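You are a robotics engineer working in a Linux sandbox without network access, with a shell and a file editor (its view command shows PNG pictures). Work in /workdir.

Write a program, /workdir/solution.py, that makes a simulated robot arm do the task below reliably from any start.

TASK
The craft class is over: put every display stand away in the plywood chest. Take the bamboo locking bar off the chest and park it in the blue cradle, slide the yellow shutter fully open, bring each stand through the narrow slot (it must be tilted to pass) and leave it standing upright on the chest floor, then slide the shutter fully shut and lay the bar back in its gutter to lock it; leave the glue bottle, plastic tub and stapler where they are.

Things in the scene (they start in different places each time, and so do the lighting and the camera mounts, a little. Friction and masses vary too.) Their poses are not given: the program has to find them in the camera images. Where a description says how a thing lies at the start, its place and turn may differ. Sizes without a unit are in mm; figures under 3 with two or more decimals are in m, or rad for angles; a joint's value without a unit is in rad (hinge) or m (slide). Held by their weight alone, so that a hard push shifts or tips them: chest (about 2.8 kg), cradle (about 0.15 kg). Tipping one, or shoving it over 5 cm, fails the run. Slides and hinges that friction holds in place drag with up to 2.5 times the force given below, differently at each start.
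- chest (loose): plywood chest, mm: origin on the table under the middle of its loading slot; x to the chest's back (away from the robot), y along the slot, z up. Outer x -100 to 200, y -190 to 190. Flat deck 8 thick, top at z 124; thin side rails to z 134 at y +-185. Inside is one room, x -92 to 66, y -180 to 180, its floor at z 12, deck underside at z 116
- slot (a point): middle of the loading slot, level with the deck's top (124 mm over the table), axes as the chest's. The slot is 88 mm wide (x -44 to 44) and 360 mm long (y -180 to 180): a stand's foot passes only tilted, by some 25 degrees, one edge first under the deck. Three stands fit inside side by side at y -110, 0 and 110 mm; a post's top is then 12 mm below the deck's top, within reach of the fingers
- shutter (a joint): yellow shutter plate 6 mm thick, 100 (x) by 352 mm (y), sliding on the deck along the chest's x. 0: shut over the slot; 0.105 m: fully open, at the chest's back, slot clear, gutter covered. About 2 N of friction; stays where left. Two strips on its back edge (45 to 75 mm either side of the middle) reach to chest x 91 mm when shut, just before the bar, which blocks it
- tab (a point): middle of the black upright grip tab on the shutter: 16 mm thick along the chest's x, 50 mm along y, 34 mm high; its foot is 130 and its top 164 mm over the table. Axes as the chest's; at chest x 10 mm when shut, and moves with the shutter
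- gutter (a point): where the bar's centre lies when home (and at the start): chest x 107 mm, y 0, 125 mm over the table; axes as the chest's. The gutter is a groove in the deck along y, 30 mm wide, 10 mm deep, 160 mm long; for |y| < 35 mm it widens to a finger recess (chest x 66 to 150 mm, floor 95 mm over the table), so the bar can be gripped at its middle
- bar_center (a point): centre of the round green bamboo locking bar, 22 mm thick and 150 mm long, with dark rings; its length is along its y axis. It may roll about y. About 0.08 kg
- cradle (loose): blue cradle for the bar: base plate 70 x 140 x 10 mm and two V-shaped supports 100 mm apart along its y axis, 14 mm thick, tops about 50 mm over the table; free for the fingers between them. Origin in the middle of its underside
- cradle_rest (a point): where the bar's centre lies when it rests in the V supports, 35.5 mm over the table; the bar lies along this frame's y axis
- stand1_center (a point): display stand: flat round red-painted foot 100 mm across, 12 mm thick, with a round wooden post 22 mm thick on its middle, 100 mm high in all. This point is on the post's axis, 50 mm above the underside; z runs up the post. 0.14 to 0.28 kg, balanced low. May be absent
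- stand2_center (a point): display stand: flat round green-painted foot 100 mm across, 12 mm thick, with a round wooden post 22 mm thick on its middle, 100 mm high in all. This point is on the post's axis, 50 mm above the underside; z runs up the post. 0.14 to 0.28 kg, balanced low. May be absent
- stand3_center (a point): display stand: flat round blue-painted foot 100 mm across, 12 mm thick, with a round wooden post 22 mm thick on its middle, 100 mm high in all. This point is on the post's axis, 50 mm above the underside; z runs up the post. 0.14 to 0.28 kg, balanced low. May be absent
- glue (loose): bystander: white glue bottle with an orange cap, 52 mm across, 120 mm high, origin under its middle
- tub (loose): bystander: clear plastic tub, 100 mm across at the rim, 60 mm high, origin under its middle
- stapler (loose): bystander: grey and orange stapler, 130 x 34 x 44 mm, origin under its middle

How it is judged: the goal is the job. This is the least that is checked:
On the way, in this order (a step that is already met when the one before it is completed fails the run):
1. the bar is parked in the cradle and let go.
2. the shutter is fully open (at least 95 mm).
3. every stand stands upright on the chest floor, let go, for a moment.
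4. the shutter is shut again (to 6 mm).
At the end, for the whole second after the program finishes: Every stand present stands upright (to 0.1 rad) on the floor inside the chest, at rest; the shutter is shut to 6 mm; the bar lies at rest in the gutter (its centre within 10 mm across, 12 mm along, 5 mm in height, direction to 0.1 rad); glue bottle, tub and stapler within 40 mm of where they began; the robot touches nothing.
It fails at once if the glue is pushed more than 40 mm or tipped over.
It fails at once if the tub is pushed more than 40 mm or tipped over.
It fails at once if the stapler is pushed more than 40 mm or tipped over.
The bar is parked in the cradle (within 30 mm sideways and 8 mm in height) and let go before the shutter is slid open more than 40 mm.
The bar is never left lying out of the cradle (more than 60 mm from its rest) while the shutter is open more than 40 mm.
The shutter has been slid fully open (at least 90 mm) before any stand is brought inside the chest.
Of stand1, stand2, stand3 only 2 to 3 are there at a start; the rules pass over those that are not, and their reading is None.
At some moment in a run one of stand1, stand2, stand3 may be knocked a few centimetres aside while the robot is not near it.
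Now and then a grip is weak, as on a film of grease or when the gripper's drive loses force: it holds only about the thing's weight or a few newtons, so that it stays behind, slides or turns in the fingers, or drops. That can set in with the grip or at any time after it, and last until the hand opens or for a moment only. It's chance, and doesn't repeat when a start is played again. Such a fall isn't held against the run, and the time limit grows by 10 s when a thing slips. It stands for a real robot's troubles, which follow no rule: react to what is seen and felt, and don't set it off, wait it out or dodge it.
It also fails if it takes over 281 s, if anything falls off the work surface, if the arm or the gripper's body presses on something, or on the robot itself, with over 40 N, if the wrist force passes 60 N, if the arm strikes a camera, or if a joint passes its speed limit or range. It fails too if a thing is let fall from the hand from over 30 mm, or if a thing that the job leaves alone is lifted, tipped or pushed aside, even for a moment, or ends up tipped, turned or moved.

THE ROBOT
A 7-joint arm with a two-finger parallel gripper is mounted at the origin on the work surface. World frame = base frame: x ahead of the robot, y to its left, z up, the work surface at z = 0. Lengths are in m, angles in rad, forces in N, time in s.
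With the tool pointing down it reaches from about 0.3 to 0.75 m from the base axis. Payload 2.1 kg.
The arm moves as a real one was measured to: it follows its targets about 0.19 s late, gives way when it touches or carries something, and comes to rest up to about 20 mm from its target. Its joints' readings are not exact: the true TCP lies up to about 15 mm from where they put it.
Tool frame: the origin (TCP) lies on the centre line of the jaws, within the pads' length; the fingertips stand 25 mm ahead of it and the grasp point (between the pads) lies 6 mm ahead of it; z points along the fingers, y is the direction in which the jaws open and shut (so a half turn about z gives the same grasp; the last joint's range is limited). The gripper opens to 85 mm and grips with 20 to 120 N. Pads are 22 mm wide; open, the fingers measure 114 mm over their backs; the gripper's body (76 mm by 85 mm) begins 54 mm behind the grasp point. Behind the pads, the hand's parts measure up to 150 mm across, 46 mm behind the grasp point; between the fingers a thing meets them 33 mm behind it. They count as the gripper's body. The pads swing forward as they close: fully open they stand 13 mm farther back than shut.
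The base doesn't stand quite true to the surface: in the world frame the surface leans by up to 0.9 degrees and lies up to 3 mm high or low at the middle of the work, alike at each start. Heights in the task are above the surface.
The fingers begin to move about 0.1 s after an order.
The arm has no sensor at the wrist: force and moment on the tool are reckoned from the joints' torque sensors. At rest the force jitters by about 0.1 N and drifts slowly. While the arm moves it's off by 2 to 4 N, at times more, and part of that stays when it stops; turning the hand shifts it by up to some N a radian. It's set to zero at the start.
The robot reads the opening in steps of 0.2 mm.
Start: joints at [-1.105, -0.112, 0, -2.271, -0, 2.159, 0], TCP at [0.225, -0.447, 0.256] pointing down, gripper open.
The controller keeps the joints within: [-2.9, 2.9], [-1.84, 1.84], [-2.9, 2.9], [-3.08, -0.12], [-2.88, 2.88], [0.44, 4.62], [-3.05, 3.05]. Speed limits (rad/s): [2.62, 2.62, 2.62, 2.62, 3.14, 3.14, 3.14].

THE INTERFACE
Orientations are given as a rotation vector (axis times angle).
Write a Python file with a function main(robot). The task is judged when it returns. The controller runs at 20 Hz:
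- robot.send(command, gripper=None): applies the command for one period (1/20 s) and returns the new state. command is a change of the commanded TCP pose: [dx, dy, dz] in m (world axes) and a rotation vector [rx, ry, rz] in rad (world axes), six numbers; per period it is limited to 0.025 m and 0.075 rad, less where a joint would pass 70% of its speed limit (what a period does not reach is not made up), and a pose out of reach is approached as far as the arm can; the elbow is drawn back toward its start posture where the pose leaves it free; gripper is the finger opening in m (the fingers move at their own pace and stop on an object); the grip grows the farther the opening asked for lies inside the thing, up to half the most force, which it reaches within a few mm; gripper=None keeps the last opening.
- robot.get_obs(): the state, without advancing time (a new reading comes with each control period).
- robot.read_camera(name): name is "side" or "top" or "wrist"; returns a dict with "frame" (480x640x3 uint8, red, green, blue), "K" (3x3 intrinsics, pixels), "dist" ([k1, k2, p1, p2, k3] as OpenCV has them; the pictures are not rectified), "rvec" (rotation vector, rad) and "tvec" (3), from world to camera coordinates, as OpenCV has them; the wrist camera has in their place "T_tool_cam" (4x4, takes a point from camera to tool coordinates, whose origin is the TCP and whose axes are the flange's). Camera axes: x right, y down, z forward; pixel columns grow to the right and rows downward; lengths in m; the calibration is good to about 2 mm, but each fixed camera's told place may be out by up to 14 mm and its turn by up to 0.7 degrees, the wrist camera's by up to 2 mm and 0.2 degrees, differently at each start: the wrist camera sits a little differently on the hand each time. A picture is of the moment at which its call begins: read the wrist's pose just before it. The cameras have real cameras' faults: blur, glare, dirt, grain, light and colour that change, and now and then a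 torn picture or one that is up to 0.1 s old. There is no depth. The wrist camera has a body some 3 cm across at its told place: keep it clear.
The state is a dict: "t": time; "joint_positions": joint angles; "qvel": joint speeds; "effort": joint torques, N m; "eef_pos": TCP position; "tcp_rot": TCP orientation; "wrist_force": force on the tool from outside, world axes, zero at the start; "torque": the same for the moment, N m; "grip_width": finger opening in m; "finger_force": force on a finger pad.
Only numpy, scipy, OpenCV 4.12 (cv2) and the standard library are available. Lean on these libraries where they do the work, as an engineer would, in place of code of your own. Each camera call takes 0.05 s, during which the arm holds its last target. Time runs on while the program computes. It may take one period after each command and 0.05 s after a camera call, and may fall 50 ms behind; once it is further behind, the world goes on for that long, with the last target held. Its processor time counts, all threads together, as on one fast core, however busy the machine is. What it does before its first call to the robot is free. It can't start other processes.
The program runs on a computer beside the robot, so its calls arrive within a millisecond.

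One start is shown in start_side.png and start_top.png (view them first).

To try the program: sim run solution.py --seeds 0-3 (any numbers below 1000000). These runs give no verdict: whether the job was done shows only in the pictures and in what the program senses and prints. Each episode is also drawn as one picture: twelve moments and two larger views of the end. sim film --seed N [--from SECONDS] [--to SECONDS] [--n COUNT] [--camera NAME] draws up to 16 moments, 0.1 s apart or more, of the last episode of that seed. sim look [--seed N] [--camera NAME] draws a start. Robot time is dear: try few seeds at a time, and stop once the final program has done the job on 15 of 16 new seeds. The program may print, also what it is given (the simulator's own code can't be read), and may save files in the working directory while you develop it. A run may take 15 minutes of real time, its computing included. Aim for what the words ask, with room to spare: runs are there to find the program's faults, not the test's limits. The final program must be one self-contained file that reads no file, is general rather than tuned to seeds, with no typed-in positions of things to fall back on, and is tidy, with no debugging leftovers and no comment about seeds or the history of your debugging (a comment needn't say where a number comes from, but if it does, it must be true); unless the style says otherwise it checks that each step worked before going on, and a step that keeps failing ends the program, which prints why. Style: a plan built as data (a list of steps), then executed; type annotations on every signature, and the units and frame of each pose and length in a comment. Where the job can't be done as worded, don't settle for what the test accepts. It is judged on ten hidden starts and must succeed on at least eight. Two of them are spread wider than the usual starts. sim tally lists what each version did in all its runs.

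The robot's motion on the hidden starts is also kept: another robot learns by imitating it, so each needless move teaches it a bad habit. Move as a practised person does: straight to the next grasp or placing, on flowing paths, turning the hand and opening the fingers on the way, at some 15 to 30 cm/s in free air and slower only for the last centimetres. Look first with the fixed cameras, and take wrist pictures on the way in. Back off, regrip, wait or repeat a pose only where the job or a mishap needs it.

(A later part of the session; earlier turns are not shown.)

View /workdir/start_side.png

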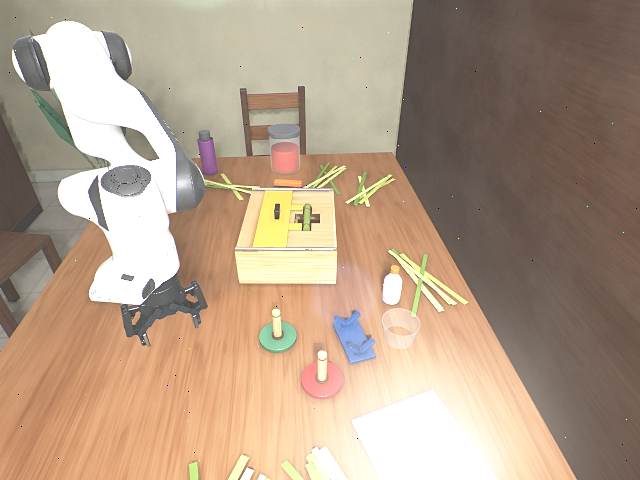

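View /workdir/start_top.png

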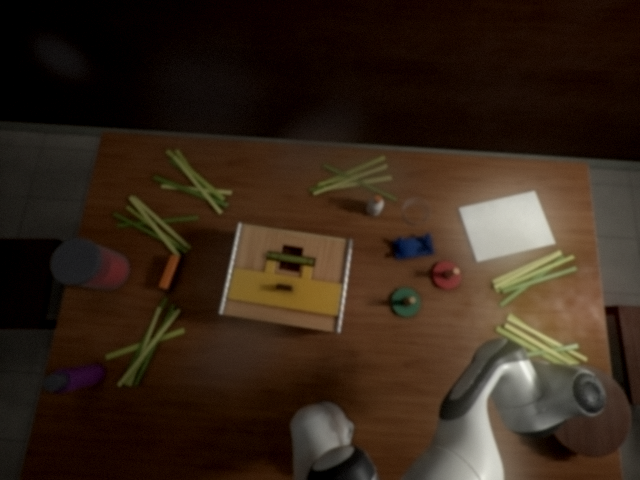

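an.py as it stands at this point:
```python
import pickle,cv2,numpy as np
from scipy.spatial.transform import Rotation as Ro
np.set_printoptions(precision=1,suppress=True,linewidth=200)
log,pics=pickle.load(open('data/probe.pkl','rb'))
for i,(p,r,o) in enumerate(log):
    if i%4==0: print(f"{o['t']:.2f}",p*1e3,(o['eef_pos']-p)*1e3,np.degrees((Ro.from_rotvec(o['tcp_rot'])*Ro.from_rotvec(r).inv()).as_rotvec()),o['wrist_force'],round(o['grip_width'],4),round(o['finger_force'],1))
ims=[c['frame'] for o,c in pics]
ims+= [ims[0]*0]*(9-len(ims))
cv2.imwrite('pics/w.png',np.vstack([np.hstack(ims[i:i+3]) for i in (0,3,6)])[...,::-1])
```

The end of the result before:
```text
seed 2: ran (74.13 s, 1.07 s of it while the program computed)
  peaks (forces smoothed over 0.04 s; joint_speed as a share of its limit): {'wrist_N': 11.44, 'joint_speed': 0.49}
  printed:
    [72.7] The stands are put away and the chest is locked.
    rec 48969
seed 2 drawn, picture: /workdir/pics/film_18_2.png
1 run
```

View /workdir/pics/film_18_2.png

```bash
cd /workdir; cat > rep.py <<'E'
import pickle,sys,cv2,numpy as np,dbg
S=dbg.load('abc');np.set_printoptions(precision=1,suppress=True,linewidth=200)
R=pickle.load(open(f'data/run_{sys.argv[1]}.pkl','rb'));mode=sys.argv[2]
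t0,t1=(float(sys.argv[3]),float(sys.argv[4])) if len(sys.argv)>4 else (0,1e3)
M={'chest':S.CHEST,'bar':S.BAR,'cradle':S.CRADLE,**S.STANDS}
T=lambda p:S.Thing(M[p[0]],*p[1:])
u=np.array([1e3]*3+[57.3]*3)
if mode=='ev': print([(round(t,1),n) for t,n in R['ev']])
if mode=='looks':
    for i,st,r,b,a,fw in R['looks']:
        n,o,c=R['pics'][i]
        if t0<=o['t']<=t1: print(i,f"{o['t']:.2f}",n,o['eef_pos']*1e3,st[0],*(() if r is None else (S.coordinates(r[1])*u,round(r[2]*1e3,1),'q',round(r[3],2))))
if mode=='ticks':
    for o,e,c,tr,l,b in R['ticks'][::int(sys.argv[5]) if len(sys.argv)>5 else 1]:
        if t0<=o['t']<=t1: print(f"{o['t']:.2f}",c*u,'err',(c-e)*u,'trim',tr[:3]*1e3,'F',o['wrist_force']-b,round(o['grip_width']*1e3,1),round(o['finger_force']))
if mode=='plot':
    t=np.array([k[0]['t'] for k in R['ticks']]);m=(t>=t0)&(t<=t1);t=t[m]
    E=np.array([(k[2]-k[1])*u for k in R['ticks']])[m];F=np.array([k[0]['wrist_force']-k[5] for k in R['ticks']])[m]
    P=np.array([k[2][:3] for k in R['ticks']])[m];V=np.linalg.norm(np.gradient(P,t,axis=0),axis=1)*100
    G=np.array([(k[0]['grip_width']*1e3,k[0]['finger_force']) for k in R['ticks']])[m]
    im=np.full((1100,1900,3),255,'u1');X=lambda t_:40+(t_-t[0])/(t[-1]-t[0])*1850
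    for r,(n,Y,lo,hi,st) in enumerate((('err mm',E[:,:3],-10,10,5),('err deg',E[:,3:],-2,2,1),('F',F,-15,15,5),('speed, z cm',np.c_[V,P[:,2]*100],0,40,10),('grip',G,0,90,20))):
        y=lambda v:r*220+210-(np.clip(v,lo,hi)-lo)/(hi-lo)*200
        for g in np.arange(lo,hi+.1,st): cv2.line(im,(40,int(y(g))),(1890,int(y(g))),(215,)*3);cv2.putText(im,f'{g:g}',(2,int(y(g))+4),0,.4,(0,0,0))
        for k in range(Y.shape[1]): cv2.polylines(im,[np.c_[X(t),y(Y[:,k])].astype('i4')],False,[(0,0,255),(0,160,0),(255,0,0)][k],1,cv2.LINE_AA)
        cv2.putText(im,n,(50,r*220+25),0,.6,(0,0,0))
    for te,n in R['ev']: cv2.line(im,(int(X(te)),0),(int(X(te)),1100),(170,)*3);cv2.putText(im,f'{n[:7]}',(int(X(te)),1095-12*(len(n)%3)),0,.4,(0,0,0))
    for s in range(0,300,5): cv2.putText(im,str(s),(int(X(s)),668),0,.4,(0,0,0))
    cv2.imwrite('pics/p.png',im)
if mode=='pics':
    ids=[int(a) for a in sys.argv[3].split(',')];ims=[]
    for i in ids:
        n,o,c=R['pics'][i];v=S.make_view(c,S.rigid(o['eef_pos'],o['tcp_rot']),o['grip_width']);im=cv2.undistort(c['frame'],c['K'],c['dist'])
        k=0
        for j,st,r,b,a,fw in R['looks']:
            if j==i and r and n=='wrist':
                A=np.linalg.inv(fw)@v.from_world
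                dbg.draw(S,im,S.replace(v,from_world=fw,hand=[S.apply(A,h) for h in v.hand]),T(r),[*map(T,b)],[*map(T,a)],[(255,0,255),(0,255,255),(255,0,0)][k%3]);k+=1
                cv2.putText(im,f'{r[0]} {r[3]:.2f}',(5,20+18*k),0,.6,(255,255,255),2)
        cv2.putText(im,f"{i} t{o['t']:.1f}",(5,18),0,.6,(255,255,255),2);ims.append(im)
    ims+=[ims[0]*0]*(-len(ims)%3)
    cv2.imwrite('pics/w.png',np.vstack([np.hstack(ims[i:i+3]) for i in range(0,len(ims),3)])[...,::-1])
E
python3 rep.py 48969 ev; python3 rep.py 48969 looks; python3 rep.py 48969 plot
```

View /workdir/pics/p.png

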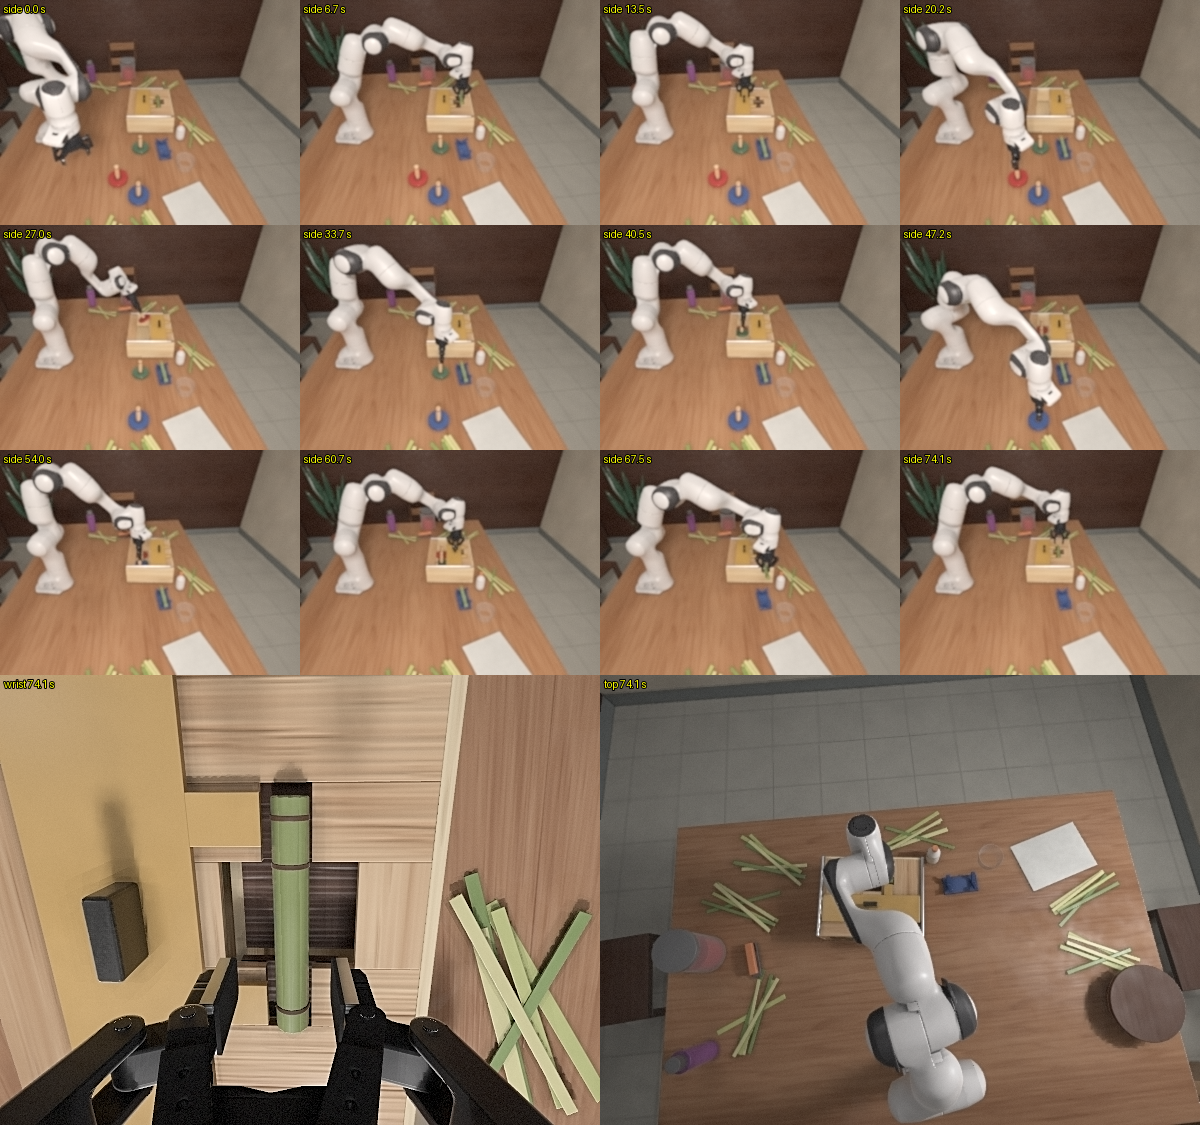

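```text
[(0.1, 'take_bar'), (0.1, 'reach'), (5.7, 'put_bar'), (9.0, 'set_down'), (10.1, 'withdraw'), (10.7, 'slide_shutter'), (10.7, 'reach'), (16.5, 'withdraw'), (16.7, 'stow_stand'), (16.7, 'take_stand'), (16.7, 'reach'), (28.2, 'set_down'), (30.2, 'withdraw'), (30.6, 'stow_stand'), (30.6, 'take_stand'), (30.6, 'reach'), (40.4, 'set_down'), (42.3, 'withdraw'), (42.8, 'stow_stand'), (42.8, 'take_stand'), (42.8, 'reach'), (53.9, 'set_down'), (55.9, 'withdraw'), (56.3, 'slide_shutter'), (56.3, 'reach'), (62.3, 'withdraw'), (62.5, 'take_bar'), (62.5, 'reach'), (66.3, 'put_bar'), (69.4, 'set_down'), (71.2, 'withdraw')]
1 0.05 top [ 224.4 -446.5  252.4] chest [552.2 164.1   0.3  -5.1   0.    0. ] 0.0 q 0.92
1 0.05 top [ 224.4 -446.5  252.4] chest [562.  147.9   0.1  -5.6   0.    0. ] 0.0 q 0.56
1 0.05 top [ 224.4 -446.5  252.4] cradle [ 644.  -197.9   -0.2    2.     0.     0. ] 0.0 q 1.0
1 0.05 top [ 224.4 -446.5  252.4] cradle [ 646.3 -215.5   -0.1   -1.6    0.     0. ] 0.0 q 0.81
1 0.05 top [ 224.4 -446.5  252.4] red [ 380.9 -371.3   -0.2   -0.5    0.     0. ] 0.0 q 1.0
1 0.05 top [ 224.4 -446.5  252.4] red [ 379.5 -380.2    0.1    0.2    0.     0. ] 0.0 q 0.94
1 0.05 top [ 224.4 -446.5  252.4] green [ 510.2 -166.4   -0.2    1.2    0.     0. ] 0.0 q 0.98
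1 0.05 top [ 224.4 -446.5  252.4] green [ 513.1 -181.3   -0.1    0.3    0.     0. ] 0.0 q 0.98
1 0.05 top [ 224.4 -446.5  252.4] blue [ 479.4 -473.1   -0.3   -0.2    0.     0. ] 0.0 q 0.96
1 0.05 top [ 224.4 -446.5  252.4] blue [ 479.8 -491.1   -0.1   -0.1    0.     0. ] 0.0 q 0.98
2 3.86 wrist [623.7  95.7 252.9] chest [555.  145.1   6.8  -5.4  -1.3   0.1] 0.0 q 0.69
2 3.86 wrist [623.7  95.7 252.9] bar [657.5 135.5 136.3  -5.3   0.    0. ] 0.0 q 0.99
3 4.06 wrist [651.5 131.  246.4] chest [554.3 144.4   5.8  -5.4  -1.3   0.4] 0.0 q 0.77
3 4.06 wrist [651.5 131.  246.4] bar [657.5 136.4 134.5  -5.5   0.    0. ] 0.0 q 0.97
4 4.26 wrist [663.2 141.4 229.5] chest [553.8 144.7   6.2  -5.4  -1.4   0.3] 0.0 q 0.69
4 4.26 wrist [663.2 141.4 229.5] bar [656.8 135.3 132.4  -5.4   0.    0. ] 0.0 q 0.95
5 4.46 wrist [663.8 136.1 212.9] chest [553.8 145.2   5.4  -5.3  -1.6   0.6] 0.0 q 0.67
5 4.46 wrist [663.8 136.1 212.9] bar [656.5 135.9 132.9  -5.4   0.    0. ] 0.0 q 0.96
6 7.46 wrist [ 639.3 -146.6  226.3] cradle [ 645.6 -229.5  -12.7    2.6   -0.    -0. ] 0.0 q 0.82
6 7.46 wrist [ 639.3 -146.6  226.3] bar [  0.8   0.7   9.4 -90.1  -0.  179.8] 0.0 q 0.96
7 7.66 wrist [ 636.7 -191.9  225.3] cradle [ 645.2 -226.8  -19.8    2.4   -0.     0. ] 0.0 q 0.82
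7 7.66 wrist [ 636.7 -191.9  225.3] bar [   0.5    0.5    8.3  -90.1   -0.  -179.8] 0.0 q 0.99
8 7.86 wrist [ 641.1 -199.   211.6] cradle [ 645.1 -227.2  -27.1    2.3   -0.     0. ] 0.0 q 0.81
8 7.86 wrist [ 641.1 -199.   211.6] bar [   0.5    0.4    8.5  -90.3    0.  -179.5] 0.0 q 0.94
9 8.06 wrist [ 642.8 -199.6  187.3] cradle [ 644.3 -227.   -23.4    2.3   -0.     0. ] 0.0 q 0.86
9 8.06 wrist [ 642.8 -199.6  187.3] bar [   0.6    0.5    9.5  -90.2    0.  -179.9] 0.0 q 0.91
10 8.26 wrist [ 646.7 -207.6  164. ] cradle [ 641.4 -221.4    8.     2.    -0.    -0. ] 0.0 q 0.87
10 8.26 wrist [ 646.7 -207.6  164. ] bar [   0.5    0.6    7.5  -90.2    0.  -179.4] 0.0 q 0.66
11 8.46 wrist [ 646.5 -215.1  141.4] cradle [ 640.9 -221.     7.6    2.2   -0.    -0.1] 0.0 q 0.87
11 8.46 wrist [ 646.5 -215.1  141.4] bar [   0.6    0.6    7.6  -90.1   -0.  -179.5] 0.0 q 0.99
12 8.66 wrist [ 645.9 -216.3  117.5] cradle [ 640.6 -220.8    7.9    2.2   -0.    -0.1] 0.0 q 0.84
12 8.66 wrist [ 645.9 -216.3  117.5] bar [   0.6    0.7    7.8  -90.    -0.  -179.5] 0.0 q 0.97
13 8.86 wrist [ 645.1 -217.6   95. ] cradle [ 640.3 -220.6    7.9    2.2   -0.    -0.1] 0.0 q 0.82
13 8.86 wrist [ 645.1 -217.6   95. ] bar [   0.6    0.3    8.2  -90.3    0.  -179.2] 0.0 q 0.99
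14 12.16 wrist [569.8  88.1 242.5] chest [553.3 143.2   8.4  -4.6  -1.   -0.3] 0.0 q 0.61
15 12.36 wrist [562.  127.7 244.9] chest [554.3 143.9   8.5  -5.   -1.3  -0.3] 0.0 q 0.68
16 12.56 wrist [557.9 135.7 237.6] chest [554.  144.3   8.6  -5.1  -1.3  -0.2] 0.0 q 0.68
17 18.91 wrist [ 403.6 -317.4  230.9] red [ 380.1 -393.8    9.9   -0.5   -0.     0. ] 0.0 q 0.92
18 19.11 wrist [ 381.4 -351.1  229. ] red [ 379.6 -393.6    7.7   -0.5   -0.    -0. ] 0.0 q 0.89
19 19.31 wrist [ 378.5 -367.   216. ] red [ 379.2 -393.1    7.4   -0.5    0.    -0.1] 0.0 q 0.92
20 19.51 wrist [ 381.1 -373.3  189.9] red [ 379.  -392.5    7.6   -0.5    0.    -0.1] 0.0 q 0.91
21 25.26 wrist [547.  170.3 280.6] chest [554.9 143.9  15.   -5.3  -0.3   0.2] 101.3 q 0.49
21 25.26 wrist [547.  170.3 280.6] red [  -2.7    1.8   91.1   -0.    -0.3 -179.9] 0.0 q 0.94
22 25.46 wrist [554.4 206.8 274.1] chest [554.8 147.7   9.8  -5.1  -0.1   0.2] 101.3 q 0.59
22 25.46 wrist [554.4 206.8 274.1] red [  -2.5    1.7   91.9    0.     1.6 -180. ] 0.0 q 0.99
23 25.66 wrist [560.3 226.3 261.9] chest [554.3 149.3   9.9  -5.   -0.2   0. ] 101.3 q 0.56
23 25.66 wrist [560.3 226.3 261.9] red [ -2.3   1.8  92.2   0.    1.5 180. ] 0.0 q 0.95
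24 25.86 wrist [549.2 238.9 249.3] chest [547.2 147.4  21.3  -5.1   0.1   0. ] 101.3 q 0.45
24 25.86 wrist [549.2 238.9 249.3] red [  -2.5    1.9   91.9    0.     0.6 -180. ] 0.0 q 0.95
25 26.06 wrist [538.7 252.1 244.9] chest [551.1 151.   12.3  -4.1  -0.5   0.2] 101.3 q 0.49
25 26.06 wrist [538.7 252.1 244.9] red [  -2.4    1.9   92.4    0.     1.1 -180. ] 0.0 q 0.95
26 32.36 wrist [ 511.6 -110.6  229.3] green [ 514.4 -188.     5.6    0.3   -0.1    0.1] 0.0 q 0.91
27 32.56 wrist [ 504.5 -153.5  229.8] green [ 513.5 -187.7    5.5    0.3   -0.    -0. ] 0.0 q 0.94
28 32.76 wrist [ 506.2 -168.1  217.6] green [ 513.3 -187.5    5.     0.3   -0.    -0. ] 0.0 q 0.94
29 32.96 wrist [ 511.8 -170.1  191.6] green [ 512.6 -187.1    5.6    0.3   -0.    -0. ] 0.0 q 0.93
30 33.16 wrist [ 513.2 -179.7  166.3] green [ 511.9 -186.6    6.1    0.3   -0.    -0. ] 0.0 q 0.9
31 37.46 wrist [540.3  61.1 286.6] chest [555.4 146.5  15.1  -5.3  -0.4   0. ] 101.3 q 0.55
31 37.46 wrist [540.3  61.1 286.6] green [ -2.6   1.8  88.8  -0.    2.4 180. ] 0.0 q 0.89
32 37.66 wrist [548.   98.2 282.2] chest [555.  146.2  11.4  -5.2  -0.4   0.2] 101.3 q 0.52
32 37.66 wrist [548.   98.2 282.2] green [ -2.5   1.9  89.1  -0.    2.5 179.9] 0.0 q 0.84
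33 37.86 wrist [554.1 107.7 260.5] chest [554.3 144.6  16.2  -5.   -0.5   0.1] 101.3 q 0.45
33 37.86 wrist [554.1 107.7 260.5] green [ -2.5   1.7  89.3  -0.    2.5 179.9] 0.0 q 0.81
34 38.06 wrist [542.  122.5 249.1] chest [549.9 147.1  16.8  -4.8  -0.    0.4] 101.3 q 0.35
34 38.06 wrist [542.  122.5 249.1] green [ -2.7   1.7  89.2   0.    1.5 179.9] 0.0 q 0.79
35 45.21 wrist [ 484.5 -421.5  234.4] blue [ 478.1 -498.7    8.9   -0.2    0.    -0. ] 0.0 q 0.93
36 45.41 wrist [ 479.3 -466.4  230.9] blue [ 477.1 -498.     8.3   -0.2    0.    -0.1] 0.0 q 0.87
37 45.61 wrist [ 480.3 -478.6  213.8] blue [ 476.7 -497.7    7.8   -0.2   -0.    -0.1] 0.0 q 0.86
38 45.81 wrist [ 482.7 -477.9  194.1] blue [ 476.4 -497.4    8.3   -0.2    0.    -0.1] 0.0 q 0.85
39 46.01 wrist [ 481.  -489.8  174.1] blue [ 476.3 -496.8    8.3   -0.2    0.    -0.2] 0.0 q 0.86
40 50.91 wrist [533.2 -55.  288.7] chest [553.3 140.1  14.8  -5.2  -0.3  -0.1] 101.3 q 0.54
40 50.91 wrist [533.2 -55.  288.7] blue [  -1.     2.2   88.1   -0.    -0.9 -180. ] 0.0 q 0.81
41 51.11 wrist [539.4 -20.1 277.9] chest [553.6 144.1  13.1  -5.4  -0.4   0.2] 101.3 q 0.62
41 51.11 wrist [539.4 -20.1 277.9] blue [  -1.7    2.2   87.2   -0.    -4.4 -180. ] 0.0 q 0.9
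42 51.31 wrist [534.2 -11.4 265.4] chest [552.4 145.4  11.9  -4.9  -0.4   0.3] 101.3 q 0.68
42 51.31 wrist [534.2 -11.4 265.4] blue [  -1.3    2.3   87.8   -0.    -3.2 -179.9] 0.0 q 0.88
43 51.51 wrist [524.    3.1 257.4] chest [548.4 147.5  18.5  -5.5   0.1  -0.4] 101.3 q 0.53
43 51.51 wrist [524.    3.1 257.4] blue [  -1.4    2.2   88.1   -0.    -4.2 -179.9] 0.0 q 0.92
44 51.71 wrist [514.6  22.8 247.7] chest [547.2 150.4  19.1  -5.6  -0.1  -0.4] 101.3 q 0.52
44 51.71 wrist [514.6  22.8 247.7] blue [  -1.3    2.1   88.5   -0.    -4.2 -179.9] 0.0 q 0.89
45 57.76 wrist [601.8  99.3 254.8] chest [554.2 143.7  11.7  -5.4  -0.3  -0.1] 101.3 q 0.57
46 57.96 wrist [618.4 108.4 254.3] chest [554.  141.7   9.8  -5.6  -0.3  -0.2] 101.3 q 0.53
47 58.16 wrist [631.8 115.9 255.4] chest [554.2 142.7   7.5  -6.   -0.6  -0.2] 101.3 q 0.53
48 58.36 wrist [643.8 123.5 257.9] chest [553.6 145.1   7.8  -5.7  -0.1   0.1] 101.3 q 0.54
49 58.56 wrist [656.4 128.4 254.5] chest [552.5 145.3   7.3  -6.    0.2  -0.1] 101.3 q 0.58
50 58.76 wrist [661.  130.3 238. ] chest [551.9 144.6   6.6  -5.8   0.1  -0.2] 101.3 q 0.63
51 64.01 wrist [ 623.1 -162.5  229.8] cradle [ 643.4 -223.8    6.6    1.8   -0.    -0. ] 0.0 q 0.95
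51 64.01 wrist [ 623.1 -162.5  229.8] bar [ 642.5 -222.3   46.1    1.9    0.     0. ] 0.0 q 1.0
52 64.21 wrist [ 634.5 -202.5  223.6] cradle [ 642.6 -223.     8.1    1.8   -0.    -0. ] 0.0 q 0.93
52 64.21 wrist [ 634.5 -202.5  223.6] bar [ 641.7 -222.5   46.2    1.8    0.     0. ] 0.0 q 0.99
53 64.41 wrist [ 639.8 -214.8  209.4] cradle [ 642.3 -222.8    8.4    1.7   -0.    -0. ] 0.0 q 0.93
53 64.41 wrist [ 639.8 -214.8  209.4] bar [ 641.2 -222.1   46.4    1.8    0.     0. ] 0.0 q 0.99
54 64.61 wrist [ 640.8 -214.6  189.8] cradle [ 642.  -222.2    8.4    1.8   -0.    -0. ] 0.0 q 0.94
54 64.61 wrist [ 640.8 -214.6  189.8] bar [ 640.8 -221.9   46.4    1.7    0.     0. ] 0.0 q 0.99
55 64.81 wrist [ 645.1 -219.2  166.4] cradle [ 641.6 -221.8    8.4    1.7   -0.    -0. ] 0.0 q 0.92
55 64.81 wrist [ 645.1 -219.2  166.4] bar [ 640.4 -221.2   46.6    1.7    0.     0. ] 0.0 q 1.0
56 65.01 wrist [ 642.9 -221.5  139.7] cradle [ 641.2 -221.4    8.2    1.8   -0.    -0.1] 0.0 q 0.91
56 65.01 wrist [ 642.9 -221.5  139.7] bar [ 640.1 -220.6   46.6    1.8    0.     0. ] 0.0 q 0.99
57 68.41 wrist [646.9  79.1 229.8] chest [551.6 141.2   2.2  -5.2  -0.6  -0.3] -1.5 q 0.58
57 68.41 wrist [646.9  79.1 229.8] bar [ -0.3   0.4  12.4 -90.   -0.  179.3] 0.0 q 0.9
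58 68.61 wrist [650.2 121.2 229.4] chest [553.6 143.8   4.4  -5.9  -0.7  -0. ] -1.5 q 0.57
58 68.61 wrist [650.2 121.2 229.4] bar [ -0.5   0.5  12.6 -89.9   0.  179.3] 0.0 q 0.69
59 68.81 wrist [654.8 127.  218.9] chest [553.9 145.4   2.2  -6.   -1.2   0.4] -1.5 q 0.57
59 68.81 wrist [654.8 127.  218.9] bar [ -0.7   1.1   9.9 -89.7   0.  179.5] 0.0 q 0.7
60 69.01 wrist [655.1 125.9 195.9] chest [552.7 147.3   2.   -6.4  -1.1   0.8] -1.5 q 0.48
60 69.01 wrist [655.1 125.9 195.9] bar [ -0.7   1.2   9.6 -89.5   0.  179.5] 0.0 q 0.84
```

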